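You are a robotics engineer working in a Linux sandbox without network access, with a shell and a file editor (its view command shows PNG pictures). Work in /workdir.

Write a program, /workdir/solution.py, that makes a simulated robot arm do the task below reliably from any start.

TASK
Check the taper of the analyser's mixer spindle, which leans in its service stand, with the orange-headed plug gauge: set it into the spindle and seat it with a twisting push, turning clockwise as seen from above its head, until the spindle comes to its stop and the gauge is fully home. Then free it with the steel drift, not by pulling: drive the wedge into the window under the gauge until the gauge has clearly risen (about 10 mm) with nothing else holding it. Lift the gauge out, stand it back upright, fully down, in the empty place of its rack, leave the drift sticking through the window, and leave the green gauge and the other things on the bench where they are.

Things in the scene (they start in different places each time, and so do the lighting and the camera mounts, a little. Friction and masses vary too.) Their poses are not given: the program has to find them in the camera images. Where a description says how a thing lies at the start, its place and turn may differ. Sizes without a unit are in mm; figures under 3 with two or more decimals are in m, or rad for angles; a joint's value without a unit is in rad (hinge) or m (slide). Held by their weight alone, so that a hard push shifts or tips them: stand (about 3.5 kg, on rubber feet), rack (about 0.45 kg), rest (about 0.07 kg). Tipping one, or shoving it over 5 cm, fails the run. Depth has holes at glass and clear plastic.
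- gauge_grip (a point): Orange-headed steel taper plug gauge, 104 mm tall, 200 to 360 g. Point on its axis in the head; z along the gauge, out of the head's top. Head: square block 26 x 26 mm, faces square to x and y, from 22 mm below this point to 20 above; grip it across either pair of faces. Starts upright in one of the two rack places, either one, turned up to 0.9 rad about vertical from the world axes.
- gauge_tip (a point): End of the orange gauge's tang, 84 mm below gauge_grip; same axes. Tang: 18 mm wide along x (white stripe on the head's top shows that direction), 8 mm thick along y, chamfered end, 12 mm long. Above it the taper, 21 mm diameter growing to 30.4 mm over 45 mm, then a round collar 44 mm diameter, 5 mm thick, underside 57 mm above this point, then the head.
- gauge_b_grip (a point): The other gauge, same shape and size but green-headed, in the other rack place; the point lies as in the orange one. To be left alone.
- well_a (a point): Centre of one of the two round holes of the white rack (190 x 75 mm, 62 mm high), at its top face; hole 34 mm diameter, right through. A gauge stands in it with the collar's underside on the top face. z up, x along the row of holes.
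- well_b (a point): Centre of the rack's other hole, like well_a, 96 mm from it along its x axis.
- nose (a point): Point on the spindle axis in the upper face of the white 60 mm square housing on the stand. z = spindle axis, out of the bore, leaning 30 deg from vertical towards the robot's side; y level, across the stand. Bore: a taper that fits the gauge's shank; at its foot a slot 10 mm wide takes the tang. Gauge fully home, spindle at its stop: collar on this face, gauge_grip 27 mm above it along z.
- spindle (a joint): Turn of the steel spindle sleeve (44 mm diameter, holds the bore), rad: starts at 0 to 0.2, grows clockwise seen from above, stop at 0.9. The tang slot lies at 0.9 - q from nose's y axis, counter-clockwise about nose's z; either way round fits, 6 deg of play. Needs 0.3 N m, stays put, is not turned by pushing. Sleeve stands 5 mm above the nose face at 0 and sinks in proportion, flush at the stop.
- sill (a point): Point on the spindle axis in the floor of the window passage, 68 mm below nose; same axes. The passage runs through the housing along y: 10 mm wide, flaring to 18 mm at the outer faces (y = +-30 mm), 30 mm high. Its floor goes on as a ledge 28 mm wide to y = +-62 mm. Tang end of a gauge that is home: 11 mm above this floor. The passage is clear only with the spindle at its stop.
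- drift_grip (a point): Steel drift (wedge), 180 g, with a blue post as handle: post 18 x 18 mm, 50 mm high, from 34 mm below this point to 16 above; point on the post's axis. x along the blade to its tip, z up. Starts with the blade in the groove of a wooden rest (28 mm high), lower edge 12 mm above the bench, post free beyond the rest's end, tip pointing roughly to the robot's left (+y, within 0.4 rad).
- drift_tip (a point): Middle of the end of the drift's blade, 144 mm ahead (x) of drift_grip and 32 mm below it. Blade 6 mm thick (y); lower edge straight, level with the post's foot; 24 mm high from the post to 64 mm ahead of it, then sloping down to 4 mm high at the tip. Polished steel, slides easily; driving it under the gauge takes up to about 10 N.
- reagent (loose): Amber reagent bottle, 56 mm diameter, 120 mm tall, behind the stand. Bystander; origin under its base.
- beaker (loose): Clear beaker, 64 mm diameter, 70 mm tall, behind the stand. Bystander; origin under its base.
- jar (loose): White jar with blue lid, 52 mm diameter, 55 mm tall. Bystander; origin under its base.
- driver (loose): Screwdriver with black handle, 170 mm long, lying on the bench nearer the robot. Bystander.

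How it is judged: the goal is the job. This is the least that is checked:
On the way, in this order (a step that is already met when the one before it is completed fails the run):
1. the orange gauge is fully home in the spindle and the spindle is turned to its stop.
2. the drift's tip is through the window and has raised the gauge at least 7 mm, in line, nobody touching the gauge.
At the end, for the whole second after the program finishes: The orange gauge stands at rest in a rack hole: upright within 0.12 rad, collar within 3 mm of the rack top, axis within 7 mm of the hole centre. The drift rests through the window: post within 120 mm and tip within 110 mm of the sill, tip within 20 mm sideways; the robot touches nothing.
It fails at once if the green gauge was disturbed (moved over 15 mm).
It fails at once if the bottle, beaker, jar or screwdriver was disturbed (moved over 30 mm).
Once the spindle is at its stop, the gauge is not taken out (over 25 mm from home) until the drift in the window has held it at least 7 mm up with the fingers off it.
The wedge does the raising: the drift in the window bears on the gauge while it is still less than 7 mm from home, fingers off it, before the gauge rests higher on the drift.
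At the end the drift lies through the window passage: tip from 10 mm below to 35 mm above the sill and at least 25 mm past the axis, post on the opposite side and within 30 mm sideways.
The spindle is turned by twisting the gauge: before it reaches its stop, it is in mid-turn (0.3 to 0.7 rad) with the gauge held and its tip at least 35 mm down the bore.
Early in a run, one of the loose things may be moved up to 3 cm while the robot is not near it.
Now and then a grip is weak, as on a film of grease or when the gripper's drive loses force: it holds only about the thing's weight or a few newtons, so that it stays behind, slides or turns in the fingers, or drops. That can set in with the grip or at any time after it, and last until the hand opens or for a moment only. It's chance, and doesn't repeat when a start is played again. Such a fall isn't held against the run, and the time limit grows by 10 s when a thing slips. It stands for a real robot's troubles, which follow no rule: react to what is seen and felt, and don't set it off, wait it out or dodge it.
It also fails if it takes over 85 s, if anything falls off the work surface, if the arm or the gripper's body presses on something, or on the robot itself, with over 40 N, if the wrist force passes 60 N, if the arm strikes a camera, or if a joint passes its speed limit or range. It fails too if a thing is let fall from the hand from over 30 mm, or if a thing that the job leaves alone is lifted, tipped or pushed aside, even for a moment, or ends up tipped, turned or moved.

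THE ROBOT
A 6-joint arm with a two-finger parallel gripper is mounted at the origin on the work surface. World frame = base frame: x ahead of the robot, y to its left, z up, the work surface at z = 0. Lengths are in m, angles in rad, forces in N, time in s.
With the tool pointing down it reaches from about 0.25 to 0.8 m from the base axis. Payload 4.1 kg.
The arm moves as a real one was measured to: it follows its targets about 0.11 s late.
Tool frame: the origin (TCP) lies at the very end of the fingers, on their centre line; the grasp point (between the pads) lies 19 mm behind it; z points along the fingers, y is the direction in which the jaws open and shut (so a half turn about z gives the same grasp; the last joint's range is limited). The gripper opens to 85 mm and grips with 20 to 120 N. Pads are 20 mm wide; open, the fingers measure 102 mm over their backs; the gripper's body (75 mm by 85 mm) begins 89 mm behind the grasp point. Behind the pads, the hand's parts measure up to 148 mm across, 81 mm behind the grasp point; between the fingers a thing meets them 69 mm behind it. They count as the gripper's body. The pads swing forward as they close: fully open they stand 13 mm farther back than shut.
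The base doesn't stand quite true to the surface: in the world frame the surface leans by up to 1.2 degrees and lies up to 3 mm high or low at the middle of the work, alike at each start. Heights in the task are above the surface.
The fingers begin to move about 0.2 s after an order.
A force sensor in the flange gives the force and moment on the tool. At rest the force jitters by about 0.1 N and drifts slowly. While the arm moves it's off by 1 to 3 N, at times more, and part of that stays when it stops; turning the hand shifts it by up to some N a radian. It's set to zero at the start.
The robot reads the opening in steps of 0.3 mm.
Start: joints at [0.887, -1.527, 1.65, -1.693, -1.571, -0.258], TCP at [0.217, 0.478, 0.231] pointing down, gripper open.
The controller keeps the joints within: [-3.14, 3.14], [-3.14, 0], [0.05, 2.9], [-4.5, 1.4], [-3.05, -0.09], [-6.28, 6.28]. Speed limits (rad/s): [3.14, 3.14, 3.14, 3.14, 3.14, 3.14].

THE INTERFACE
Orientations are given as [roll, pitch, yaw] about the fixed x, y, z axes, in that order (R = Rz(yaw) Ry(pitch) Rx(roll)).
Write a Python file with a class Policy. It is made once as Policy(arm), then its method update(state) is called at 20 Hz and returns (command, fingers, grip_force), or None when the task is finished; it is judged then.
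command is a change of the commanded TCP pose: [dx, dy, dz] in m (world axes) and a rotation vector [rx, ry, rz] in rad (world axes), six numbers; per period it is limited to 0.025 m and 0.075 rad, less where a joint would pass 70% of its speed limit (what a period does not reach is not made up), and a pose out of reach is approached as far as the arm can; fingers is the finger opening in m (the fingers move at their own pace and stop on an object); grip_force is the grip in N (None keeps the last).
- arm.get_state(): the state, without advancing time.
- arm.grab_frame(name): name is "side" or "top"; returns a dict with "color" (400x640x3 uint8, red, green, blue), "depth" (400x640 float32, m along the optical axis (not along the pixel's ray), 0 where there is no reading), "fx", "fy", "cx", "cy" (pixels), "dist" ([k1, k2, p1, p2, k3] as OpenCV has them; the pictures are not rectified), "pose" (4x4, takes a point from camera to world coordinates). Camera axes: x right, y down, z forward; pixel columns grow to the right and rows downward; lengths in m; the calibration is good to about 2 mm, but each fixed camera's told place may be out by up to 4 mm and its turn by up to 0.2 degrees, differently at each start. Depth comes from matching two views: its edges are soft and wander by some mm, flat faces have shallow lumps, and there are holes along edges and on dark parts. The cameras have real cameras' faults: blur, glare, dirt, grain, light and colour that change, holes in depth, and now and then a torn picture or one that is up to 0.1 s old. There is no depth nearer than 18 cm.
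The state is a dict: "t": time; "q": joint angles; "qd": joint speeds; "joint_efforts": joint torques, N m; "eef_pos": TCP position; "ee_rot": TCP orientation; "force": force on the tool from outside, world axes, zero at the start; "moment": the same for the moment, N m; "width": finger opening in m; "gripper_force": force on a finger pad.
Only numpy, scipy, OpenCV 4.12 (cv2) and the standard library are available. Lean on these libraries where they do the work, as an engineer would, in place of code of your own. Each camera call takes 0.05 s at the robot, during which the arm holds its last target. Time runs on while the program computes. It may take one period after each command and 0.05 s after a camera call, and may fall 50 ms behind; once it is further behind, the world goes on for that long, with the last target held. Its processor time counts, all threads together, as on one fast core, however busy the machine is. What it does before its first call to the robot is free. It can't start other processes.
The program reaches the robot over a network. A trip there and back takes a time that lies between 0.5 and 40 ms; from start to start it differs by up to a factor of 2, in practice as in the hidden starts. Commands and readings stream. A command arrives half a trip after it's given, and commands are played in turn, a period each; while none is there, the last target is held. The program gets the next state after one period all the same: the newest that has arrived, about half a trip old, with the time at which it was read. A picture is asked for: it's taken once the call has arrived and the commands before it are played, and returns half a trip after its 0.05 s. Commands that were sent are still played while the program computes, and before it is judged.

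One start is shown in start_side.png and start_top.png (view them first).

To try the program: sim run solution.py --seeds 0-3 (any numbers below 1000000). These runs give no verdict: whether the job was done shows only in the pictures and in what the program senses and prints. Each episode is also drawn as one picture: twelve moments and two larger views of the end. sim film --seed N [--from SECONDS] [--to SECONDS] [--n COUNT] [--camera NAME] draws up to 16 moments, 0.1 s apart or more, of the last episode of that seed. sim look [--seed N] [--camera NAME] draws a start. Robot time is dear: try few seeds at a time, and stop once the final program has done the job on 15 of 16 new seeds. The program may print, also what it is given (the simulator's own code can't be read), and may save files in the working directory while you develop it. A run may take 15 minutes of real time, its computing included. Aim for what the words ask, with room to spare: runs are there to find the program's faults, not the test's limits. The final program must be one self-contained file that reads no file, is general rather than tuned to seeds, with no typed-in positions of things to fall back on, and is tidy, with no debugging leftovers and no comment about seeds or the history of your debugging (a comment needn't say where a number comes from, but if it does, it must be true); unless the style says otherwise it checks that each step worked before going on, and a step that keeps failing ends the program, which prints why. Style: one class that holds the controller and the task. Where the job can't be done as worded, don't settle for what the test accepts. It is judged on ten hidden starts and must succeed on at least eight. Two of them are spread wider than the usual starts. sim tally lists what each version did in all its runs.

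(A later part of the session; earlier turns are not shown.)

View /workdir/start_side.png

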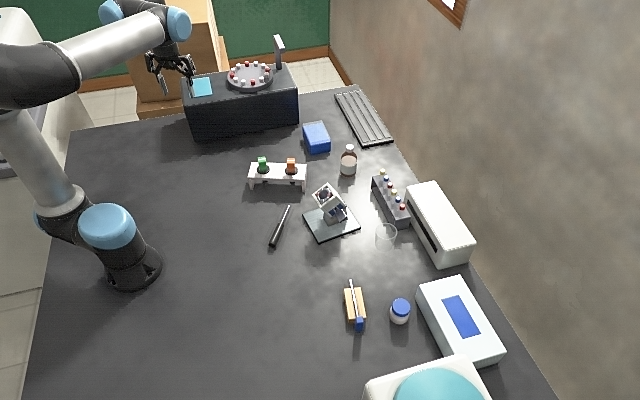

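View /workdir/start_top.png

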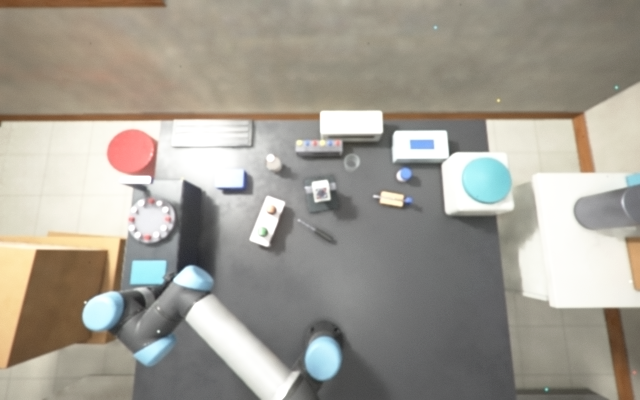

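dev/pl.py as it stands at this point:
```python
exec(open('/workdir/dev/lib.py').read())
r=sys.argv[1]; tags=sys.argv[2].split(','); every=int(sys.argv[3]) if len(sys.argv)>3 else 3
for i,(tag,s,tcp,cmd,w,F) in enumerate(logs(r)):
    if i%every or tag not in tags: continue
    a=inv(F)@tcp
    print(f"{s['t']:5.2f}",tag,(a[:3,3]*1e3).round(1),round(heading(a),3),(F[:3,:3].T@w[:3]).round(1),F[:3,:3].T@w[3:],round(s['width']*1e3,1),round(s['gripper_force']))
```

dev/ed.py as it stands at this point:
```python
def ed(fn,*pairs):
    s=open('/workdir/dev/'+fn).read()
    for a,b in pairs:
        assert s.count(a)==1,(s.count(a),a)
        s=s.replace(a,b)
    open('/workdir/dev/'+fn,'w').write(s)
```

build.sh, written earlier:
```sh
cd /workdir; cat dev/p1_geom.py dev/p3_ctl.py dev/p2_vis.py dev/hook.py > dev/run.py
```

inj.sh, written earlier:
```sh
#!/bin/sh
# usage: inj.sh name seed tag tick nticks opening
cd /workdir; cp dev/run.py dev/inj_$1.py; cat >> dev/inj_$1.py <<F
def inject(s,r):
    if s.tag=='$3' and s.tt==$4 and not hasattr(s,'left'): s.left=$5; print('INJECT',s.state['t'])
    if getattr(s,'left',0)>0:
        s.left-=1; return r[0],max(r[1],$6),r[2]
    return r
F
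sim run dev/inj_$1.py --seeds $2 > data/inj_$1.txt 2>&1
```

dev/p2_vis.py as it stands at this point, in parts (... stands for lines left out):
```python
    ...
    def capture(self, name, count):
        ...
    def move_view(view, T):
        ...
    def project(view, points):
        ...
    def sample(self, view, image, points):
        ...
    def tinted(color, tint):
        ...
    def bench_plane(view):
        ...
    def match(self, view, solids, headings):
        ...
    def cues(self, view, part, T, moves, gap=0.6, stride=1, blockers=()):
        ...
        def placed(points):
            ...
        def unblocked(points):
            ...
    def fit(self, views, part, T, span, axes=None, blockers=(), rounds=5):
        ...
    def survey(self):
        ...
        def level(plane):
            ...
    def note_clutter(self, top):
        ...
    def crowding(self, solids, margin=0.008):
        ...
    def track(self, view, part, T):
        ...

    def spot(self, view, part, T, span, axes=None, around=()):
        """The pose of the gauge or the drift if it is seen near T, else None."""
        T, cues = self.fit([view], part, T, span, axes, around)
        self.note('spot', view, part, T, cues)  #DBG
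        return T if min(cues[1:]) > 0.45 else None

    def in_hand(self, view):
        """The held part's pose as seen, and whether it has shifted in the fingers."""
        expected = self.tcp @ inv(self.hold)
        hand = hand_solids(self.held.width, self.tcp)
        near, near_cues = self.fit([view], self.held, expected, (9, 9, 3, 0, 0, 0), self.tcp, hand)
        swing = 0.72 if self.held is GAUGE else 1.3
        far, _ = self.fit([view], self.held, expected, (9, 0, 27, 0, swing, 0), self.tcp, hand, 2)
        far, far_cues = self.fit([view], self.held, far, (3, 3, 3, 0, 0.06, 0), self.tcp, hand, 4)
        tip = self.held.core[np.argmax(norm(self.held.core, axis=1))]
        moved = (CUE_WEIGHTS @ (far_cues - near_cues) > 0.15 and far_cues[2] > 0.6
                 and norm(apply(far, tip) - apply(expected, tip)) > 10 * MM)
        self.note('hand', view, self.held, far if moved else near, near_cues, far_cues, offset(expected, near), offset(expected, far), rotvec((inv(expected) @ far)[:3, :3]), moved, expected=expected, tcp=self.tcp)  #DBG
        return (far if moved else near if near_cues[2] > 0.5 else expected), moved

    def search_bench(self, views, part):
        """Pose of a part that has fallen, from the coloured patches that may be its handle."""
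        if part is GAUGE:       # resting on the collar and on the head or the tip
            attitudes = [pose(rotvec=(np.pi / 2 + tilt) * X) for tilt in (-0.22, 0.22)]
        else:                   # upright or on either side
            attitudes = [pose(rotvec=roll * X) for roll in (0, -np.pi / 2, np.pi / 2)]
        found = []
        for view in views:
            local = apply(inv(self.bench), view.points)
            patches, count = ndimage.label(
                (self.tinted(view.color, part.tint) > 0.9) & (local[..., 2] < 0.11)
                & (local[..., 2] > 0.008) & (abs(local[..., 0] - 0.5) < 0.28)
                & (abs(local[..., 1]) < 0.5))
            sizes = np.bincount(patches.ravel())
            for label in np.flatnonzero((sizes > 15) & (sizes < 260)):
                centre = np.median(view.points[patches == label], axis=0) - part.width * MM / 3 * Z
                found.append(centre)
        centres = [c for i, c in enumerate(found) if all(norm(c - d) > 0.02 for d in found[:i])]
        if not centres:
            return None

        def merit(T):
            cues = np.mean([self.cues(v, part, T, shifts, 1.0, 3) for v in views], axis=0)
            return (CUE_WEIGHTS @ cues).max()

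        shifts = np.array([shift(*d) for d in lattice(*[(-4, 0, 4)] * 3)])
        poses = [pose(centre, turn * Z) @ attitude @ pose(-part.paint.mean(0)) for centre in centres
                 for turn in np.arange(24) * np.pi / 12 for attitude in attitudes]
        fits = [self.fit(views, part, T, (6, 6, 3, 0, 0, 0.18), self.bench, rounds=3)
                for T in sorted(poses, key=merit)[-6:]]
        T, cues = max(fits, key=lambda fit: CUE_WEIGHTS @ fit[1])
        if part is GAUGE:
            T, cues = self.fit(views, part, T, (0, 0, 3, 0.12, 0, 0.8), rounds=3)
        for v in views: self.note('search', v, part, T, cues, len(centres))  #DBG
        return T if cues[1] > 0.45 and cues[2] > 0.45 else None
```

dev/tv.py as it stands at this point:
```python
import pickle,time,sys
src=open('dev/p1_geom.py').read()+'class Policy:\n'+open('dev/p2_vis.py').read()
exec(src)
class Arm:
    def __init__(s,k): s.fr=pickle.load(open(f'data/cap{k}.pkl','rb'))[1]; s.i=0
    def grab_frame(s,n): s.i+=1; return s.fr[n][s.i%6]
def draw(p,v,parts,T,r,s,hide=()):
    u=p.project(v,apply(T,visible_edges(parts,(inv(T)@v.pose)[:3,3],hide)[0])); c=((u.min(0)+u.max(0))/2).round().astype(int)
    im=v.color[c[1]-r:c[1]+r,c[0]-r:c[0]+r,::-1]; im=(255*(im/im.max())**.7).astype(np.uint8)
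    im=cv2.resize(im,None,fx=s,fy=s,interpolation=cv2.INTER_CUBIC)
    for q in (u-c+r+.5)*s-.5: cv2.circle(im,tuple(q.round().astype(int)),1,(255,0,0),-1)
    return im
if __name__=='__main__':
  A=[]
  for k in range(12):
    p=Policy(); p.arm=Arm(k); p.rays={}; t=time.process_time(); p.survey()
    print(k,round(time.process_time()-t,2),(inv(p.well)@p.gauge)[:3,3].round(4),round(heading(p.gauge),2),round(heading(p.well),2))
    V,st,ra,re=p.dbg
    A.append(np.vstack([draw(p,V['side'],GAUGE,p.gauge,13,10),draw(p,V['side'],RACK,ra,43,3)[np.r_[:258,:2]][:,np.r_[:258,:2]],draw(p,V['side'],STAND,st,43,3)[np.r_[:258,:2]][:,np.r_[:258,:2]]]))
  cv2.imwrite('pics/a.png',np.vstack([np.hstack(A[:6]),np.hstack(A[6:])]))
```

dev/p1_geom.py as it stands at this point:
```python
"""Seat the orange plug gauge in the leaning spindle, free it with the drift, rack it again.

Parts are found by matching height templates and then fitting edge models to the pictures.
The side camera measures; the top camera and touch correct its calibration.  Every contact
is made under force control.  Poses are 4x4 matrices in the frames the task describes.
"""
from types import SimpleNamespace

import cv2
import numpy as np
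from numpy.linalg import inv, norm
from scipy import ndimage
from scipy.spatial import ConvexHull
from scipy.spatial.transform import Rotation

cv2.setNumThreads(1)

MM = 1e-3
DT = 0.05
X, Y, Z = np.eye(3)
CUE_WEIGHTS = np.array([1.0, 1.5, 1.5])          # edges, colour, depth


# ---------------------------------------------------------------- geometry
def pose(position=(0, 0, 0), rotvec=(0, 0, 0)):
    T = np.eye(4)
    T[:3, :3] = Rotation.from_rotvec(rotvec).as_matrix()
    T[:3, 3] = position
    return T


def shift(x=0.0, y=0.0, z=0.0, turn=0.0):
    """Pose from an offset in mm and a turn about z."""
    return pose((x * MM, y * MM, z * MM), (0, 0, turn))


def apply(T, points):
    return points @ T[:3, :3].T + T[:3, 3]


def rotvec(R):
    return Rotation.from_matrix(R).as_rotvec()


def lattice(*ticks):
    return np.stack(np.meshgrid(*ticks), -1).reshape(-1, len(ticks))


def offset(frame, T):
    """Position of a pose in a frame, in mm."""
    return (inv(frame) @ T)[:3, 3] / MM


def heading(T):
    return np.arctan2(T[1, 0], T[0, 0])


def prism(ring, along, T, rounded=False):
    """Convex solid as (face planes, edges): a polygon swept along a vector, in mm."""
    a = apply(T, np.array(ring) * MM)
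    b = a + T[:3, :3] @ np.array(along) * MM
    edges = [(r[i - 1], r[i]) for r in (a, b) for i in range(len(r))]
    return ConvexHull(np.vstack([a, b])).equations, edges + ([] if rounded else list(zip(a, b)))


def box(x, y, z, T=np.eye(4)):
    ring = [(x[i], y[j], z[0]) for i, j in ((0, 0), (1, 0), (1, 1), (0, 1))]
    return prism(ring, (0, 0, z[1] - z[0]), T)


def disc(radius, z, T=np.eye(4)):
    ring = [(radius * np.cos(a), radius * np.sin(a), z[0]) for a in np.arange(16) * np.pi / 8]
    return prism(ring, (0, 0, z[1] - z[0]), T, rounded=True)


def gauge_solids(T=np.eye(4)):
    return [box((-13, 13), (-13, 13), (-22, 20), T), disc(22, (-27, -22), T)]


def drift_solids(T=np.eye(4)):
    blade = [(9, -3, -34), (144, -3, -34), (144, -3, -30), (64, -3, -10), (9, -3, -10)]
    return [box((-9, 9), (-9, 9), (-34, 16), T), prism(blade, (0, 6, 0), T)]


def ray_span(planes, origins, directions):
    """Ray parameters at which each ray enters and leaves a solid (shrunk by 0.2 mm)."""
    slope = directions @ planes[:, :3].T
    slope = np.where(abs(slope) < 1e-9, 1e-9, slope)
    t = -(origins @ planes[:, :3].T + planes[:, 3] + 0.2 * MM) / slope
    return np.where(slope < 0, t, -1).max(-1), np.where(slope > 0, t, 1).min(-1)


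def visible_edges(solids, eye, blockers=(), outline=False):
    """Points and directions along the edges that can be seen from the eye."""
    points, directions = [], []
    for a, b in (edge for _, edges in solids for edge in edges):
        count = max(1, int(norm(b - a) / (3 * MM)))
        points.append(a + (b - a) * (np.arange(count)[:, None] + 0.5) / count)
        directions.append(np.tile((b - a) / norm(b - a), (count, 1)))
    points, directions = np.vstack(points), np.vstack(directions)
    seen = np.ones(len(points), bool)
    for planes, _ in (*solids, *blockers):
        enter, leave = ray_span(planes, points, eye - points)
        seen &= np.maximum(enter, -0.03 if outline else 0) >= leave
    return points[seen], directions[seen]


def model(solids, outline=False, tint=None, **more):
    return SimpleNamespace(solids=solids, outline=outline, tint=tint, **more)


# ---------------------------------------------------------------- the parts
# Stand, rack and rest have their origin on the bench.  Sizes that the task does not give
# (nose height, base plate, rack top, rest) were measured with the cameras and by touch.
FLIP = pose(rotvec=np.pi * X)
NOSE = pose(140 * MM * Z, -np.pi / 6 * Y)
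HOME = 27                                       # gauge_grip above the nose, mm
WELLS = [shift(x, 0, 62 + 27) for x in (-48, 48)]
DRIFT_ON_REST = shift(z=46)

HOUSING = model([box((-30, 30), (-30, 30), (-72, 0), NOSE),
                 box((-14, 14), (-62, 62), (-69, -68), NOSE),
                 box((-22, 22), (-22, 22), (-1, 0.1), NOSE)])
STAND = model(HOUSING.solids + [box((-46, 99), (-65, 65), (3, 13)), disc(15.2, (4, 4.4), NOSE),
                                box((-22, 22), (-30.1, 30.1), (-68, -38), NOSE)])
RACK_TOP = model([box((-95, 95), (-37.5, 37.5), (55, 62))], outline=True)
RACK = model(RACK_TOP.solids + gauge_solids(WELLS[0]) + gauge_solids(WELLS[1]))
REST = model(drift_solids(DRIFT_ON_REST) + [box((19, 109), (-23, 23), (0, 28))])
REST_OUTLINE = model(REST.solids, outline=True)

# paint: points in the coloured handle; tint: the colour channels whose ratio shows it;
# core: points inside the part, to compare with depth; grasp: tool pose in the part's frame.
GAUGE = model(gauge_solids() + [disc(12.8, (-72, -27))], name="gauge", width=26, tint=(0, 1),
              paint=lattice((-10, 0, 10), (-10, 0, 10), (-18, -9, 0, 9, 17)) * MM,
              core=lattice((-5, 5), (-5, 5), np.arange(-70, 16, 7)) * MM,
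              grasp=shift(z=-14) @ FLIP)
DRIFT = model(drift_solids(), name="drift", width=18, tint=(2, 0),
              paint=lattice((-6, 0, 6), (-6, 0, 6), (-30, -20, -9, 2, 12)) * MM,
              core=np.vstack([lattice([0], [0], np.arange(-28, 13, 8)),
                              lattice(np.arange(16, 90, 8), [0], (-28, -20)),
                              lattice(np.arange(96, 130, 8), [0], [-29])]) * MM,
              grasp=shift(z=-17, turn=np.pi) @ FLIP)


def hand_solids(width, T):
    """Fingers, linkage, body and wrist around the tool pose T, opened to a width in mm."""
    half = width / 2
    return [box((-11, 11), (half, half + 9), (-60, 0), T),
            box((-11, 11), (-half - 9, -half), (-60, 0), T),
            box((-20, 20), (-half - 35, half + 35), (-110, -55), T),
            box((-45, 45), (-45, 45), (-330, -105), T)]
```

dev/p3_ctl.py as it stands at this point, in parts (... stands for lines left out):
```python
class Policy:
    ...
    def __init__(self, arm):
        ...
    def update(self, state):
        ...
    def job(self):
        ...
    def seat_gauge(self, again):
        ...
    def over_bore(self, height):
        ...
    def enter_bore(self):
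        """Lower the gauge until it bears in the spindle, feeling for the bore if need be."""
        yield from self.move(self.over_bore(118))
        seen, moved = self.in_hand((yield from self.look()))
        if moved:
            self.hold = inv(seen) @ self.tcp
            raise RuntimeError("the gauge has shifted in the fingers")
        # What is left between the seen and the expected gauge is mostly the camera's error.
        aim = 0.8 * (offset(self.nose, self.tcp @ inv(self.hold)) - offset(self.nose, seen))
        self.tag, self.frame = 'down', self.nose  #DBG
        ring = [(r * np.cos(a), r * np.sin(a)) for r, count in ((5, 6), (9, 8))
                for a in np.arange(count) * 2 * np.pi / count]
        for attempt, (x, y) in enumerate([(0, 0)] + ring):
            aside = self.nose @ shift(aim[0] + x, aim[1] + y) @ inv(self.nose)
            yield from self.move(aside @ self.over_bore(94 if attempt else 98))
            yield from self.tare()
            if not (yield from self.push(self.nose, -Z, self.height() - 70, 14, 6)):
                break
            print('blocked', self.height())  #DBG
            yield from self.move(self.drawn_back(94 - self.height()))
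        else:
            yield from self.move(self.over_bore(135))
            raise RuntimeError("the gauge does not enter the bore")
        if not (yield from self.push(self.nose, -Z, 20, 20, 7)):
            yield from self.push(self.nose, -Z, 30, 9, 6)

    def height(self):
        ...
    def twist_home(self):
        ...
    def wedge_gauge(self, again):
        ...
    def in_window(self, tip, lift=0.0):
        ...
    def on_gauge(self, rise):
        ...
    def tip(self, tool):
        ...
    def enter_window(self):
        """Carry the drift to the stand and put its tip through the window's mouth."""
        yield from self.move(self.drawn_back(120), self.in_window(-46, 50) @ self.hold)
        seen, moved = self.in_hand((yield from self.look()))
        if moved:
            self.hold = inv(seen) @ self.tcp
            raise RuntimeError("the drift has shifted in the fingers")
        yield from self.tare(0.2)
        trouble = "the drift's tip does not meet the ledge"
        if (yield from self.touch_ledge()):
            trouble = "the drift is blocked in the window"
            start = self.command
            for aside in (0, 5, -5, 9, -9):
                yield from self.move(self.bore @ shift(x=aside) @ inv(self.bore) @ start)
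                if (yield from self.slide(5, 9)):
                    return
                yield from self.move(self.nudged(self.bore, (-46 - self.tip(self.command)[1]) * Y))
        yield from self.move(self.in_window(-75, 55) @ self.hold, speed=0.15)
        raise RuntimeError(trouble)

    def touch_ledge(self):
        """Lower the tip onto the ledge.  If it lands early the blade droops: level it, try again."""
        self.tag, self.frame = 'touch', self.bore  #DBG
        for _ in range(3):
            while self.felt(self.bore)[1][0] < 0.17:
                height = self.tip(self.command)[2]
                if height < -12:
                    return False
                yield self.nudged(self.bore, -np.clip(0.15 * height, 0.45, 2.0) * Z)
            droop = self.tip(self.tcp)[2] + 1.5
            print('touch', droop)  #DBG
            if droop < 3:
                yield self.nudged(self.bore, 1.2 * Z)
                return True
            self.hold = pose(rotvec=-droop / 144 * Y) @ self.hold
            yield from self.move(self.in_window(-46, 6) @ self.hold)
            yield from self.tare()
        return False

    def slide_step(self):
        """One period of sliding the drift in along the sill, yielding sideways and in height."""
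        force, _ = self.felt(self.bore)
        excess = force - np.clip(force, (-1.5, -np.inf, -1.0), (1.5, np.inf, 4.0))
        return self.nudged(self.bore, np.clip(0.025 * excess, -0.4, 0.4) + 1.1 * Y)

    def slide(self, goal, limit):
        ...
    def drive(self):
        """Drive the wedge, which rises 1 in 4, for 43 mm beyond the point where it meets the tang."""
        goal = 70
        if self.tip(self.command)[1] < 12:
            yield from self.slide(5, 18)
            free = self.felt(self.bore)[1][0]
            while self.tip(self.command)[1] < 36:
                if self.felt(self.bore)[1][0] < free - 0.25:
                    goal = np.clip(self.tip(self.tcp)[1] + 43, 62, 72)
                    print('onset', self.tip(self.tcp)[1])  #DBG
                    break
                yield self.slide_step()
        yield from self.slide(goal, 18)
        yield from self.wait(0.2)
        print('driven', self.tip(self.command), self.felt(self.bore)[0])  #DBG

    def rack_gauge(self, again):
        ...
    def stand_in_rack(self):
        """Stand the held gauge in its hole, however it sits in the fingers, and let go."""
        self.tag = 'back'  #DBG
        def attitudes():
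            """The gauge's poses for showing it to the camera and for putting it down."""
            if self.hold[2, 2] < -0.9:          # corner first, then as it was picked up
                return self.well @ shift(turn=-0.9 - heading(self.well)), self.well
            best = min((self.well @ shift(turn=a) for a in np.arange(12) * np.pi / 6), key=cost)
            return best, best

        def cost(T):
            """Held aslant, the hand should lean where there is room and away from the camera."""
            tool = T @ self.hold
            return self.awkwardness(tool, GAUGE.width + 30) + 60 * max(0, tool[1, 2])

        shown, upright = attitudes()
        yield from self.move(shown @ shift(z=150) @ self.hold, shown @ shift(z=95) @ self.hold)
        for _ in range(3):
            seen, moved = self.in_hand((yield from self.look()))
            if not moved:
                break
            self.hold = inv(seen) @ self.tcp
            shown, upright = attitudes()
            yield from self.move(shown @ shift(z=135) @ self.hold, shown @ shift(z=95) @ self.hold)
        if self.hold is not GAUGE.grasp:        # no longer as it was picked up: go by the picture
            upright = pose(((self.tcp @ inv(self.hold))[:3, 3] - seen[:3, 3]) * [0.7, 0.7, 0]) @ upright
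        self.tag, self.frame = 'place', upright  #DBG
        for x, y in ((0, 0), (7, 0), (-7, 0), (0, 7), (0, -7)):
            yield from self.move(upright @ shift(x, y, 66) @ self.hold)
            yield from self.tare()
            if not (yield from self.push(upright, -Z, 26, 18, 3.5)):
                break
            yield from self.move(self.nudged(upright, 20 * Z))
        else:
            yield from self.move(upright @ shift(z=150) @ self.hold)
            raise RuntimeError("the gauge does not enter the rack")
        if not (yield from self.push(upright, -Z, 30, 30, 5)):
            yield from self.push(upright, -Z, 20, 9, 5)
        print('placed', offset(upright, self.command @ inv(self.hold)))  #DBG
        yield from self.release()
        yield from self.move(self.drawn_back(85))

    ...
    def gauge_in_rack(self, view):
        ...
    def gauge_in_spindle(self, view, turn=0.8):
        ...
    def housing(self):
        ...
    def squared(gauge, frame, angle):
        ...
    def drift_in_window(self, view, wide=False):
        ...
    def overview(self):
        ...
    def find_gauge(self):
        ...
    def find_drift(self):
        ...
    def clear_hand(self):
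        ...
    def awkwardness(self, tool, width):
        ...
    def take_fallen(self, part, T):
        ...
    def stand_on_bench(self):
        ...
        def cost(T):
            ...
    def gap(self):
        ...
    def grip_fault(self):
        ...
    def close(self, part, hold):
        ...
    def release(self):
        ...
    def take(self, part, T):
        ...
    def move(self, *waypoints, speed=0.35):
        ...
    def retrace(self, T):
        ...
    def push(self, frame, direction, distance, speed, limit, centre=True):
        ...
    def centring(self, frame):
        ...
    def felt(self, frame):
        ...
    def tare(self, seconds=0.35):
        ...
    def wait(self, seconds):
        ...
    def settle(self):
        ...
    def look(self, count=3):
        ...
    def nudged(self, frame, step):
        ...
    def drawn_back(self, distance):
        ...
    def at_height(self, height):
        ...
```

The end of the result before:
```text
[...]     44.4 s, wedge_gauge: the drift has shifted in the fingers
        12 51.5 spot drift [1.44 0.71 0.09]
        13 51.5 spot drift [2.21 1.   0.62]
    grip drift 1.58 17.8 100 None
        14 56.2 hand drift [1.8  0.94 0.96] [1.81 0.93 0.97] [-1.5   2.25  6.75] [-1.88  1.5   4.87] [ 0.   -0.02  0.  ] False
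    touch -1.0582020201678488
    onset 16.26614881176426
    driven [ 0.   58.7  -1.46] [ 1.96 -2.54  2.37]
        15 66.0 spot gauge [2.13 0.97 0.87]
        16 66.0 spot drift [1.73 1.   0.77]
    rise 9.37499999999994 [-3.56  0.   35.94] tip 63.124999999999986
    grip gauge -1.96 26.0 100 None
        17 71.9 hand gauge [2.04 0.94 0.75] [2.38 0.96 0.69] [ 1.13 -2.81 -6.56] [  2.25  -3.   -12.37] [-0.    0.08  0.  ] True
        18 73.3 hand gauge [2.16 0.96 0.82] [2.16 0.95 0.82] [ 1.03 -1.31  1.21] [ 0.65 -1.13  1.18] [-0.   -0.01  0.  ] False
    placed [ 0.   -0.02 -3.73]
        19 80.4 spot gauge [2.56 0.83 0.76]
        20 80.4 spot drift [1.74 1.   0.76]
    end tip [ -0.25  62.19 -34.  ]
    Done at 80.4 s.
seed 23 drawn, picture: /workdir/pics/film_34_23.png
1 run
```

```bash
cd /workdir; python3 dev/pl.py r533611 drive 2 | tail -32; python3 dev/pl.py r098845 carry 1 | sed -n 8,42p; for r in data/r[0-9]*/; do python3 - $r <<'E'
import pickle,sys
f=open(sys.argv[1]+'log.pkl','rb'); o=[];p=None
try:
  while 1:
    tag,s,*_=pickle.load(f)
    if p and p[1]>90 and s['gripper_force']>90 and abs(s['gripper_force']-p[1])>2.5: o.append((tag,round(s['t'],1),round(s['width']*1e3,1),round(s['gripper_force'])))
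    p=(s['width'],s['gripper_force'])
except EOFError: print(sys.argv[1],o)
E
done
```

```text
32.94 drive [   0.1 -136.4  -53.5] -1.571 [-0.3 -0.9  4.5] [0.07 0.09 0.04] 13.4 101
33.04 drive [   0.  -134.2  -53.5] -1.571 [-0.5 -1.   5. ] [0.06 0.14 0.07] 13.4 101
33.14 drive [   0.  -132.   -53.5] -1.571 [-0.4 -1.2  4.4] [0.04 0.17 0.06] 13.4 101
33.24 drive [   0.  -129.8  -53.4] -1.571 [-0.7 -1.1  4.6] [-0.01  0.17  0.07] 13.4 101
33.34 drive [   0.1 -127.7  -53.4] -1.571 [-0.5 -1.5  6. ] [-0.19  0.18  0.07] 13.4 101
33.44 drive [   0.1 -125.6  -53.2] -1.571 [-0.2 -1.8  6.4] [-0.43  0.21  0.07] 13.4 101
33.54 drive [   0.1 -123.4  -53.1] -1.571 [ 0.2 -2.3  6.3] [-0.41  0.18  0.06] 13.4 101
33.64 drive [   0.1 -121.2  -53. ] -1.571 [ 0.1 -2.3  4.5] [-0.46  0.11  0.04] 13.4 101
33.74 drive [   0.1 -119.   -53. ] -1.571 [-0.1 -2.1  4.7] [-0.44  0.08  0.01] 13.4 101
33.84 drive [   0.1 -116.8  -52.9] -1.571 [ 0.3 -1.5  3.4] [-0.47  0.04  0.  ] 13.4 101
33.94 drive [   0.1 -114.6  -52.9] -1.571 [ 0.9 -2.6  3.8] [-0.47  0.03  0.01] 13.4 101
34.04 drive [   0.1 -112.4  -52.9] -1.571 [-0.2 -1.9  5.3] [-0.43  0.02  0.02] 13.4 101
34.14 drive [   0.1 -110.2  -52.9] -1.571 [ 0.2 -2.   4.6] [-0.46  0.01  0.  ] 13.4 101
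34.24 drive [   0.1 -108.   -52.8] -1.571 [ 0.2 -2.2  4.3] [-0.45 -0.   -0.02] 13.4 101
34.34 drive [   0.1 -105.8  -52.8] -1.571 [ 0.1 -2.9  3.7] [-0.49  0.01 -0.01] 13.4 101
34.44 drive [   0.1 -103.6  -52.8] -1.571 [ 0.8 -2.1  3.6] [-0.46 -0.03 -0.01] 13.4 101
34.54 drive [   0.1 -101.4  -52.8] -1.571 [ 1.2 -2.1  4.8] [-0.47 -0.01 -0.03] 13.4 101
34.64 drive [  0.1 -99.2 -52.8] -1.571 [ 0.4 -2.1  3.9] [-0.48 -0.03 -0.01] 13.4 101
34.74 drive [  0.1 -97.  -52.8] -1.571 [ 0.4 -1.2  4.4] [-0.43 -0.02 -0.01] 13.4 101
34.84 drive [  0.1 -94.8 -52.8] -1.571 [ 0.3 -2.2  4.5] [-0.45 -0.04 -0.01] 13.4 101
34.94 drive [  0.1 -92.6 -52.7] -1.571 [ 0.3 -2.3  3.7] [-0.65 -0.03 -0.  ] 13.4 101
35.04 drive [  0.1 -90.7 -52.7] -1.571 [ 0.3 -6.3  2.6] [-1.65 -0.03 -0.02] 13.4 100
35.14 drive [  0.  -89.  -52.6] -1.571 [  0.3 -11.    2. ] [-3.19 -0.07 -0.04] 13.4 100
35.24 drive [  0.  -87.5 -52.5] -1.571 [  0.9 -13.4   1.5] [-3.88 -0.05 -0.08] 13.4 100
35.34 drive [  0.1 -84.5 -52.6] -1.571 [ 0.3 -8.9  1.9] [-2.54 -0.1  -0.04] 13.4 100
35.44 drive [  0.  -83.3 -52.5] -1.571 [  0.5 -13.6  -0.1] [-3.75 -0.2  -0.06] 13.4 100
35.54 drive [  0.  -83.  -52.5] -1.571 [  1.2 -14.5  -0.2] [-3.91 -0.19 -0.07] 13.4 100
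35.64 drive [  0.  -83.  -52.5] -1.571 [  1.2 -14.4  -0.5] [-3.9  -0.23 -0.06] 13.4 100
35.74 drive [  0.  -82.9 -52.5] -1.571 [  1.7 -14.3  -0.3] [-3.86 -0.27 -0.07] 13.4 100
35.84 drive [ -0.1 -81.4 -52.9] -1.571 [ 1.4 -0.3  1.6] [ 0.1  -0.28 -0.04] 27.0 0
35.94 drive [ -0.  -81.1 -52.9] -1.571 [ 1.2 -0.4  1.1] [ 0.04 -0.27 -0.06] 41.9 0
36.04 drive [ -0.  -81.1 -52.9] -1.571 [ 1.2 -0.2  1. ] [ 0.05 -0.27 -0.04] 56.8 0
 6.53 carry [542.  279.6 114.5] -0.233 [-0.1  0.2 -5. ] [-0.03 -0.    0.01] 22.1 97
 6.58 carry [542.  279.5 127.2] -0.232 [ 0.3 -0.4 -5.3] [-0.05  0.03  0.01] 22.1 97
 6.63 carry [541.9 279.4 140.9] -0.232 [ 0.2 -0.1 -4.1] [-0.02  0.02  0.  ] 22.1 97
 6.68 carry [541.9 279.3 155. ] -0.232 [ 0.  -0.9 -3.5] [-0.03  0.04 -0.02] 22.1 97
 6.73 carry [541.8 279.2 169.2] -0.232 [ 0.6 -0.3 -4.1] [-0.02  0.01  0.01] 22.1 97
 6.78 carry [541.6 279.  182.9] -0.232 [-1.  -0.7 -3.2] [-0.   -0.    0.03] 22.1 97
 6.83 carry [541.5 278.8 195.6] -0.233 [-0.3  0.5 -3.4] [ 0.05 -0.01  0.02] 22.1 97
 6.88 carry [541.4 278.  206.9] -0.235 [-0.3  1.1 -3.1] [ 0.17 -0.02  0.03] 22.1 97
 6.93 carry [541.2 275.7 216.4] -0.241 [ 1.1  1.4 -2.8] [ 0.2  -0.01 -0.02] 22.1 97
 6.98 carry [541.  271.7 223.5] -0.252 [ 0.3  1.4 -3.8] [0.2  0.   0.03] 22.1 97
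 7.03 carry [540.7 265.7 228.1] -0.269 [ 0.7  1.4 -3.5] [ 0.19  0.04 -0.  ] 22.1 97
 7.08 carry [540.4 257.9 230.6] -0.29 [-0.1  1.2 -3.1] [0.18 0.08 0.03] 22.1 97
 7.13 carry [540.  248.4 232. ] -0.317 [ 0.5  1.1 -3.7] [0.14 0.16 0.03] 22.1 97
 7.18 carry [539.5 237.5 233.1] -0.348 [-0.9  1.3 -3.8] [0.09 0.23 0.03] 22.1 97
 7.23 carry [539.1 225.5 234.1] -0.382 [-0.4  0.3 -4.4] [0.05 0.31 0.02] 22.1 97
 7.28 carry [538.6 212.4 235.1] -0.42 [-0.3  0.6 -4.5] [0.03 0.42 0.01] 22.1 97
 7.33 carry [538.2 198.6 236.2] -0.461 [-1.   0.2 -4.1] [0.03 0.49 0.03] 22.1 97
 7.38 carry [537.6 184.2 237.2] -0.505 [-0.5  0.8 -3.7] [ 0.02  0.6  -0.  ] 22.1 97
 7.43 carry [537.1 169.6 238.3] -0.55 [-0.5  0.1 -4.9] [ 0.01  0.67 -0.  ] 22.1 97
 7.48 carry [536.5 154.8 239.4] -0.596 [-0.6  0.7 -4.4] [-0.01  0.77 -0.02] 22.1 97
 7.53 carry [536.  140.2 240.5] -0.642 [-1.6 -0.7 -4.5] [-0.01  0.86 -0.03] 22.1 97
 7.58 carry [535.4 126.  241.5] -0.689 [-1.6  0.1 -4.1] [-0.01  0.95  0.  ] 22.1 97
 7.63 carry [534.8 112.3 242.5] -0.734 [-1.1 -1.  -5. ] [ 0.    1.04 -0.07] 22.1 97
 7.68 carry [534.3  99.4 243.4] -0.777 [-1.8 -1.3 -3.8] [ 0.03  1.1  -0.08] 22.1 97
 7.73 carry [533.8  87.6 244.2] -0.817 [-3.  -0.8 -3.8] [ 0.02  1.17 -0.06] 22.1 97
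 7.78 carry [533.3  77.  245. ] -0.854 [-2.2 -0.7 -4.4] [ 0.03  1.24 -0.09] 22.1 97
 7.83 carry [532.9  67.9 245.6] -0.886 [-3.7 -1.6 -4.2] [ 0.04  1.25 -0.1 ] 22.1 97
 7.88 carry [532.6  60.5 246.1] -0.912 [-3.8 -1.6 -4.3] [ 0.04  1.32 -0.12] 22.1 97
 7.93 carry [532.3  55.  246.5] -0.931 [-3.8 -1.2 -3.8] [ 0.04  1.33 -0.12] 22.1 97
 7.98 carry [532.1  51.6 246.7] -0.944 [-3.5 -0.9 -4.4] [ 0.11  1.34 -0.11] 22.1 97
 8.03 carry [532.1  49.9 246.9] -0.95 [-2.8 -1.3 -4. ] [ 0.19  1.33 -0.06] 22.1 97
 8.08 carry [532.   49.2 247. ] -0.952 [-2.7 -0.5 -4.9] [ 0.24  1.34 -0.04] 22.1 97
 8.13 carry [532.  49. 247.] -0.953 [-2.7 -0.3 -4. ] [ 0.26  1.33 -0.05] 22.1 97
 8.18 carry [532.   48.9 247. ] -0.954 [-3.2 -0.3 -4.3] [ 0.27  1.33 -0.01] 22.1 97
 8.23 carry [532.1  48.8 247. ] -0.954 [-2.7 -0.2 -4.2] [ 0.26  1.33 -0.01] 22.1 97
data/r082347/ []
data/r098845/ [('down', 11.8, 21.1, 102), ('back', 70.6, 21.3, 95), ('back', 70.7, 20.3, 105)]
data/r143322/ []
data/r219647/ []
data/r373625/ []
data/r408317/ []
data/r463318/ [('down', 13.5, 21.3, 104), ('dcarry', 26.5, 13.4, 96), ('dcarry', 26.5, 13.1, 102)]
data/r533611/ []
data/r632398/ []
data/r780204/ []
data/r819826/ []
data/r862244/ []
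```

```bash
cd /workdir/dev; python3 - <<'E'
from ed import ed
s=open('p2_vis.py').read()
def between(a,b): return s[s.index(a):s.index(b)]
ed('p2_vis.py',
("return T if min(cues[1:]) > 0.45 else None","return T if cues[1] > 0.4 and cues[2] > 0.3 else None"),
(between("    def in_hand","    def search_bench"),'''    def check_hold(self, view):
        """Look at the held part and correct self.hold if it has slid or swung in the fingers.

        Returns the part's remaining offset in the picture (world axes), which is mostly the
        camera's error, and whether it has swung.
        """
        part, expected = self.held, self.tcp @ inv(self.hold)
        hand = hand_solids(part.width, self.tcp)
        seen, cues = self.fit([view], part, expected, (9, 9, 24, 0, 0, 0), None, hand)
        tilted, _ = self.fit([view], part, expected, (9, 0, 24, 0, part.swing[1], 0), self.tcp, hand, 2)
        tilted, tilted_cues = self.fit([view], part, tilted, (3, 3, 3, 0, 0.06, 0), self.tcp, hand, 4)
        swung = (CUE_WEIGHTS @ (tilted_cues - cues) > 0.15 and tilted_cues[2] > 0.6
                 and norm(rotvec((inv(expected) @ tilted)[:3, :3])) > part.swing[0])
        self.note('hand', view, part, tilted if swung else seen, cues, tilted_cues, offset(expected, seen), offset(expected, tilted), rotvec((inv(expected) @ tilted)[:3, :3]), swung, expected=expected, tcp=self.tcp)  #DBG
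        if swung:
            seen, self.hold = tilted, inv(tilted) @ self.tcp
        elif cues[2] < 0.5:                     # hidden by the arm
            seen = expected
        elif part is GAUGE and abs(offset(expected, seen)[2]) > 6:
            self.hold = shift(z=-offset(expected, seen)[2]) @ self.hold
        return seen[:3, 3] - (self.tcp @ inv(self.hold))[:3, 3], swung

'''))
ed('p1_geom.py',
("grasp: tool pose in the part's frame.\n","grasp: tool pose in the part's frame;\n# swing: the least and the most turn in the fingers that the camera is to look for, rad.\n"),
("grasp=shift(z=-14) @ FLIP)","grasp=shift(z=-14) @ FLIP, swing=(0.12, 0.72))"),
("turn=np.pi) @ FLIP)","turn=np.pi) @ FLIP, swing=(0.38, 1.3))"))
ed('p3_ctl.py',
('''        seen, moved = self.in_hand((yield from self.look()))
        if moved:
            self.hold = inv(seen) @ self.tcp
            raise RuntimeError("the gauge has shifted in the fingers")
        # What is left between the seen and the expected gauge is mostly the camera's error.
        aim = 0.8 * (offset(self.nose, self.tcp @ inv(self.hold)) - offset(self.nose, seen))
''','''        error, swung = self.check_hold((yield from self.look()))
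        if swung:
            raise RuntimeError("the gauge has swung in the fingers")
        aim = -0.8 * error @ self.nose[:3, :3] / MM
'''),
('''        seen, moved = self.in_hand((yield from self.look()))
        if moved:
            self.hold = inv(seen) @ self.tcp
            raise RuntimeError("the drift has shifted in the fingers")
''','''        if self.check_hold((yield from self.look()))[1]:
            raise RuntimeError("the drift has swung in the fingers")
'''),
('''            seen, moved = self.in_hand((yield from self.look()))
            if not moved:
                break
            self.hold = inv(seen) @ self.tcp
''','''            error, swung = self.check_hold((yield from self.look()))
            if not swung:
                break
'''),
("pose(((self.tcp @ inv(self.hold))[:3, 3] - seen[:3, 3]) * [0.7, 0.7, 0])","pose(-error * [0.7, 0.7, 0])"),
("                yield self.nudged(self.bore, 1.2 * Z)\n","                yield self.nudged(self.bore, 3.3 * Z)   # just clear, or it snags on the sill\n"),
('''(-1.5, -np.inf, -1.0), (1.5, np.inf, 4.0))
        return self.nudged(self.bore, np.clip(0.025 * excess, -0.4, 0.4) + 1.1 * Y)''','''(-1.5, -np.inf, -6.0), (1.5, np.inf, 3.0))
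        snagged = force[1] < -6
        return self.nudged(self.bore, np.clip(0.025 * excess, -0.4, 0.4)
                           + (0.5 * Y + 0.15 * Z if snagged else 1.1 * Y))'''),
("for 43 mm beyond","for 46 mm beyond"),("[1] + 43, 62, 72)","[1] + 46, 60, 72)"),
)
E
sh build.sh; cd ..; sim run dev/run.py --seeds 21,24 | grep -v spot; sh dev/inj.sh F 25 twist 25 14 0.03; sh dev/inj.sh G 26 drive 68 8 0.03; sh dev/inj.sh C 27 back 28 8 0.034; sh dev/inj.sh B 28 carry 38 2 0.029; cat data/inj_[FGCB].txt
```

```text
seed 21: ran (52.76 s, 1.37 s of it while the program computed)
  peaks (forces smoothed over 0.04 s; joint_speed as a share of its limit): {'wrist_N': 17.3, 'joint_speed': 0.39}
  printed:
    /workdir/data/r572232
    half [3.01 3.27 0.09]
    grip gauge -0.26 26.6 95 None
        1 9.5 hand gauge [2.02 1.   0.85] [2.02 1.   0.86] [-1.5   3.   -0.94] [-1.5   3.   -0.75] [-0. -0. -0.] False
    seated [ 0.24 -0.08 27.08] -1.9723965603386262 0.4016002335437294 None
    home [ 0.19  0.   26.94]
    grip drift 1.47 18.1 101 None
        4 28.2 hand drift [1.66 1.   0.94] [1.77 1.   0.96] [-0.19  0.19  2.06] [ 0.   -0.38  3.75] [-0.    0.06 -0.  ] False
    touch -1.4695250241131288
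    onset 22.949224793346517
    driven [-0.  69.4  0.9] [ -2.55 -13.51  -3.57]
    rise 13.312500000000146 [-3.19 -0.   40.25] tip 66.49999999999999
    grip gauge -1.98 26.5 99 None
        7 44.7 hand gauge [1.71 0.99 0.77] [1.8  0.99 0.8 ] [-2.06 -0.94 -0.56] [ 0.38  0.   -0.75] [0.   0.07 0.  ] False
    placed [0.   0.   1.22]
    end tip [ -3.63  67.44 -34.  ]
    Done at 51.2 s.
seed 24: stopped at 75.30 s: the force at the wrist passed 60 N (75.3 s, 2.91 s of it while the program computed)
  peaks (forces smoothed over 0.04 s; joint_speed as a share of its limit): {'wrist_N': 60.44, 'joint_speed': 0.69}
  printed:
    /workdir/data/r145836
    half [-1.6   5.31  0.04]
    grip gauge -0.29 29.0 92 the gauge is askew in the fingers
    grip gauge -0.17 25.9 4 the grip on the gauge is weak
    grip gauge -0.17 26.5 99 None
        1 12.8 hand gauge [1.97 0.99 0.89] [2.01 0.99 0.88] [ 4.13 -1.5   2.06] [ 4.13 -1.5   1.88] [-0.    0.01 -0.  ] False
    seated [ 4.2   5.49 24.57] -1.9168831960602895 0.34608686926539267 None
    home [-0.94  0.   25.63]
    grip drift 1.76 18.1 101 None
        4 31.0 hand drift [2.3  0.89 0.99] [2.3  0.9  0.99] [0.75 2.44 3.56] [0.38 2.63 3.38] [ 0.   -0.02  0.  ] False
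    touch -1.1418788170657068
    onset 13.247541204173999
    driven [-0.72 60.5   1.39] [-3.62 -8.11 -8.26]
    rise -9.937499999999988 [-5.25  0.   15.69] tip 65.375
    41.1 s, wedge_gauge: the gauge has risen by only -10 mm
    grip drift 1.64 17.8 100 None
    driven [ 0.   70.35  2.24] [-0.61 -3.21  3.35]
    48.9 s, wedge_gauge: the gauge and the drift are not both seen in the spindle
    grip drift 1.63 18.1 100 None
    driven [ 0.   70.52  1.  ] [-0.58 -7.22  0.98]
    56.5 s, wedge_gauge: the gauge and the drift are not both seen in the spindle
    grip drift 1.62 18.0 99 None
    driven [ 0.   71.02  1.  ] [-1.51 -5.78  1.53]
    64.0 s, wedge_gauge: the gauge and the drift are not both seen in the spindle
        20 70.3 search drift [1.62 1.   0.48] 5
        21 70.3 search drift [1.62 1.   0.48] 5
    fallen [0.65 0.35 0.03] [ 1. -0.  0.] [471, 469, 400, 398, 318, 315]
    RESYNC [-25.72   5.21  18.12]
seed 21 drawn, picture: /workdir/pics/film_37_21.png
seed 24 drawn, picture: /workdir/pics/film_37_24.png
2 run
seed 28: ran (51.08 s, 2.93 s of it while the program computed)
  peaks (forces smoothed over 0.04 s; joint_speed as a share of its limit): {'wrist_N': 28.62, 'joint_speed': 0.32}
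  printed:
    /workdir/data/r280957
    half [-1.3   0.16 -0.02]
        0 3.1 spot gauge [2.14 0.83 0.92]
    grip gauge -0.06 34.9 98 the gauge is askew in the fingers
    grip gauge 0.31 31.6 98 the gauge is askew in the fingers
    grip gauge 0.55 27.0 94 None
    INJECT 11.7417
        1 13.9 hand gauge [2.5  0.9  0.71] [2.47 0.96 0.76] [-12.38  -1.5  -21.56] [-11.63  -0.38 -20.25] [-0.    0.09 -0.  ] False
    blocked 85.0500000000002
    seated [ 13.84 -31.96  39.55] 0.03273855655996707 -0.03273855655996705 None
    36.7 s, seat_gauge: the spindle has not come to its stop
    RESYNC [ 6.82 51.72  1.2 ]
        2 38.4 spot gauge [1.85 0.01 0.19]
        3 38.4 spot gauge [1.47 0.63 0.21]
        4 41.3 spot gauge [1.53 0.   0.09]
        5 41.3 spot gauge [1.46 0.62 0.19]
        6 41.3 search gauge [0.96 0.39 0.71] 1
        7 41.3 search gauge [0.96 0.39 0.71] 1
    41.3 s, seat_gauge: the gauge is nowhere to be seen
        8 43.4 spot gauge [1.52 0.   0.06]
        9 43.4 spot gauge [1.46 0.62 0.22]
        10 44.0 spot gauge [1.54 0.   0.06]
        11 44.0 spot gauge [1.45 0.62 0.18]
    44.0 s, seat_gauge: the gauge is nowhere to be seen
        12 45.6 spot gauge [1.59 0.   0.14]
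        13 45.6 spot gauge [1.48 0.68 0.17]
        14 46.2 spot gauge [1.51 0.   0.08]
        15 46.2 spot gauge [1.47 0.62 0.17]
        16 46.2 search gauge [0.98 0.4  0.68] 1
        17 46.2 search gauge [0.98 0.4  0.68] 1
    46.2 s, seat_gauge: the gauge is nowhere to be seen
        18 48.3 spot gauge [1.54 0.01 0.06]
        19 48.3 spot gauge [1.47 0.6  0.25]
        20 48.9 spot gauge [1.51 0.   0.04]
        21 48.9 spot gauge [1.46 0.62 0.21]
        22 48.9 search gauge [0.93 0.42 0.63] 1
        23 48.9 search gauge [0.93 0.42 0.63] 1
    48.9 s, seat_gauge: the gauge is nowhere to be seen
    Stopped at 48.9 s: seat_gauge keeps failing: the gauge is nowhere to be seen
seed 28 drawn, picture: /workdir/pics/film_41_28.png
1 run
seed 27: ran (69.47 s, 1.47 s of it while the program computed)
  peaks (forces smoothed over 0.04 s; joint_speed as a share of its limit): {'wrist_N': 27.86, 'joint_speed': 0.41}
  printed:
    /workdir/data/r747760
    half [ 3.07 -3.71  0.01]
        0 3.2 spot gauge [2.51 0.98 0.88]
    grip gauge -0.52 26.8 99 None
        1 9.2 hand gauge [2.15 0.98 0.86] [2.34 0.98 0.87] [-0.75  2.25  2.25] [-2.25  0.38  0.75] [ 0.   -0.03  0.  ] False
    seated [-1.07 -1.08 26.57] -1.899262957532804 0.3284666307379074 None
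        2 20.6 spot gauge [2.31 0.96 0.9 ]
    home [-0.19  0.   27.69]
        3 23.0 spot drift [1.79 1.   0.6 ]
    grip drift 1.54 18.4 101 None
        4 27.8 hand drift [1.83 1.   0.95] [2.1  1.   0.99] [ 1.69 -1.12  1.69] [ 1.87 -1.5   5.25] [0.  0.1 0. ] False
    touch 0.7528892641898142
    onset 19.66849424424004
    driven [-0.07 66.7   3.04] [ -1.3  -12.78  -5.67]
        5 37.8 spot gauge [1.81 0.97 0.59]
        6 37.8 spot drift [1.83 1.   0.71]
    rise 1.1250000000000142 [-4.13  0.   28.81] tip 67.0625
    37.8 s, wedge_gauge: the gauge has risen by only 1 mm
        7 39.3 spot drift [1.8  1.   0.74]
    grip drift 1.49 18.8 99 None
    driven [-0.   70.42 -4.78] [  2.59 -18.38  -7.92]
        8 45.1 spot gauge [1.77 0.95 0.66]
        9 45.1 spot drift [1.77 1.   0.75]
    rise -3.749999999999975 [-4.31  0.   23.94] tip 68.93750000000001
    45.1 s, wedge_gauge: the gauge has risen by only -4 mm
        10 46.6 spot drift [1.77 1.   0.85]
    grip drift 1.49 18.8 99 None
    driven [-0.   70.36 -4.92] [-0.52 -6.51  0.01]
        11 52.1 spot gauge [1.79 0.96 0.61]
        12 52.1 spot drift [1.7  1.   0.83]
    rise -3.7499999999999183 [-4.31  0.   23.94] tip 69.68750000000001
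    52.1 s, wedge_gauge: the gauge has risen by only -4 mm
        13 53.6 spot drift [1.67 1.   0.63]
    grip drift 1.35 17.1 101 None
    driven [-0.29 70.64  2.36] [ -2.45 -14.37   7.52]
        14 60.0 spot gauge [1.94 0.94 0.59]
        15 60.0 spot drift [1.69 1.   0.58]
    rise 7.500000000000032 [-6.94  0.   35.19] tip 61.25000000000001
    grip gauge -1.82 26.9 97 None
    INJECT 65.025
    65.8 s, rack_gauge: the gauge slipped out of the fingers
        16 67.5 spot gauge [2.31 0.95 0.86]
        17 67.9 spot gauge [2.3  0.95 0.87]
        18 67.9 spot drift [1.76 1.   0.65]
    end tip [  1.81  61.81 -34.  ]
    Done at 67.9 s.
seed 27 drawn, picture: /workdir/pics/film_40_27.png
1 run
seed 25: ran (55.28 s, 1.44 s of it while the program computed)
  peaks (forces smoothed over 0.04 s; joint_speed as a share of its limit): {'wrist_N': 42.11, 'joint_speed': 0.44}
  printed:
    /workdir/data/r678037
    half [-1.92 -0.94 -0.03]
        0 2.7 spot gauge [2.6  0.92 0.83]
    grip gauge 0.65 26.2 99 None
        1 9.9 hand gauge [2.48 1.   0.82] [2.59 0.99 0.78] [-2.44 -0.19  0.38] [-3.   -0.    0.75] [ 0.   -0.03  0.  ] False
    INJECT 17.325
    seated [ 0.29 -1.3  29.49] -1.2187736289747813 -0.3520226978201153 the grip on the gauge is weak
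    18.1 s, seat_gauge: the grip on the gauge is weak
        2 19.8 spot gauge [1.58 0.04 0.23]
        3 19.8 spot gauge [2.44 0.93 0.81]
    grip gauge -1.3 26.4 52 None
    seated [ 0.54 -0.13 27.18] -1.1882879032580427 -0.3825084235368539 the grip on the gauge is weak
    22.9 s, seat_gauge: the grip on the gauge is weak
        4 24.6 spot gauge [1.68 0.01 0.14]
        5 24.6 spot gauge [2.57 0.98 0.74]
    grip gauge -1.23 26.2 98 None
    seated [-0.05 -0.09 27.84] -1.8668586688271642 0.29606234203226744 None
        6 31.0 spot gauge [2.45 0.94 0.79]
    home [-0.75 -0.   27.31]
        7 32.7 spot drift [1.96 0.99 0.73]
    grip drift 1.56 17.8 100 None
        8 37.2 hand drift [1.22 1.   0.99] [1.51 1.   0.93] [-0.56 -2.44  9.94] [ 0.   0.  13.5] [0.   0.26 0.  ] False
    touch -1.482967526630853
    onset 26.178234253346872
    driven [-0.09 72.6   1.42] [ -0.37 -11.2   -8.12]
        9 47.8 spot gauge [2.27 0.92 0.11]
        10 47.8 spot drift [1.51 1.   0.8 ]
    47.8 s, wedge_gauge: the gauge and the drift are not both seen in the spindle
        11 49.3 spot drift [1.63 1.   0.68]
    grip drift 1.39 16.1 102 None
    52.7 s, wedge_gauge: the hand has run into something
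    53.1 s, wedge_gauge: the hand has run into something
    53.5 s, wedge_gauge: the hand has run into something
    54.0 s, wedge_gauge: the hand has run into something
    Stopped at 54.0 s: wedge_gauge keeps failing: the hand has run into something
seed 25 drawn, picture: /workdir/pics/film_38_25.png
1 run
seed 26: ran (76.02 s, 5.12 s of it while the program computed)
  peaks (forces smoothed over 0.04 s; joint_speed as a share of its limit): {'wrist_N': 29.66, 'joint_speed': 0.59}
  printed:
    /workdir/data/r484989
    half [-2.06 -0.4  -0.03]
        0 3.3 spot gauge [2.52 0.54 0.86]
    grip gauge -0.29 26.9 97 None
        1 9.5 hand gauge [2.05 1.   0.83] [2.09 1.   0.83] [-1.5   0.    1.13] [-0.75  0.38 -0.75] [-0.    0.05 -0.  ] False
    seated [ 2.22  1.15 25.51] -1.8419396632403036 0.271143336445407 None
        2 20.8 spot gauge [1.96 0.92 0.91]
    home [-0.19 -0.   23.94]
        3 23.3 spot drift [1.68 1.   0.76]
    grip drift 1.56 18.1 7 the grip on the drift is weak
    grip drift 1.56 18.4 101 None
        4 29.7 hand drift [2.32 1.   0.99] [2.31 1.   0.34] [2.63 1.88 4.88] [2.25 1.88 6.37] [-0.    0.02 -0.  ] False
    touch -2.0101864920112913
    onset 16.543938910815257
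    INJECT 35.75
    driven [ 0.01 62.9  -0.63] [-0.53 -3.94  1.95]
        5 39.5 spot gauge [2.1  0.94 0.84]
        6 39.5 spot drift [1.77 1.   0.6 ]
    rise 11.250000000000014 [-1.69 -0.   35.19] tip 56.000000000000014
    39.5 s, wedge_gauge: the gauge has risen by only 8 mm
        7 41.0 spot drift [1.3  0.96 0.37]
    grip drift 1.56 18.4 101 None
    driven [-0.95 70.2   6.26] [-5.25 -8.93  0.87]
        8 49.0 spot gauge [1.78 0.91 0.14]
        9 49.0 spot drift [1.17 0.92 0.17]
    49.0 s, wedge_gauge: the gauge and the drift are not both seen in the spindle
        10 50.5 spot drift [1.19 0.45 0.17]
        11 50.5 spot drift [1.98 0.   0.02]
        12 55.2 spot drift [1.21 0.38 0.19]
        13 55.2 spot drift [1.93 0.   0.04]
        14 55.2 search drift [1.63 0.94 0.43] 8
        15 55.2 search drift [1.63 0.94 0.43] 8
    55.2 s, wedge_gauge: the drift is nowhere to be seen
        16 58.5 spot drift [1.16 0.4  0.21]
        17 58.5 spot drift [1.91 0.   0.03]
        18 59.1 spot drift [1.21 0.38 0.18]
        19 59.1 spot drift [1.93 0.   0.03]
        20 59.1 search drift [1.63 0.92 0.48] 8
        21 59.1 search drift [1.63 0.92 0.48] 8
    64.7 s, wedge_gauge: the hand has run into something
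        22 66.4 spot drift [1.19 0.44 0.3 ]
    grip drift 1.64 20.5 97 the drift is askew in the fingers
    grip drift 1.73 20.5 98 the drift is askew in the fingers
    grip drift 1.64 20.5 97 the drift is askew in the fingers
    grip drift 1.73 20.3 97 the drift is askew in the fingers
    74.7 s, wedge_gauge: the drift is askew in the fingers
    Stopped at 74.7 s: wedge_gauge keeps failing: the drift is askew in the fingers
seed 26 drawn, picture: /workdir/pics/film_39_26.png
1 run
```

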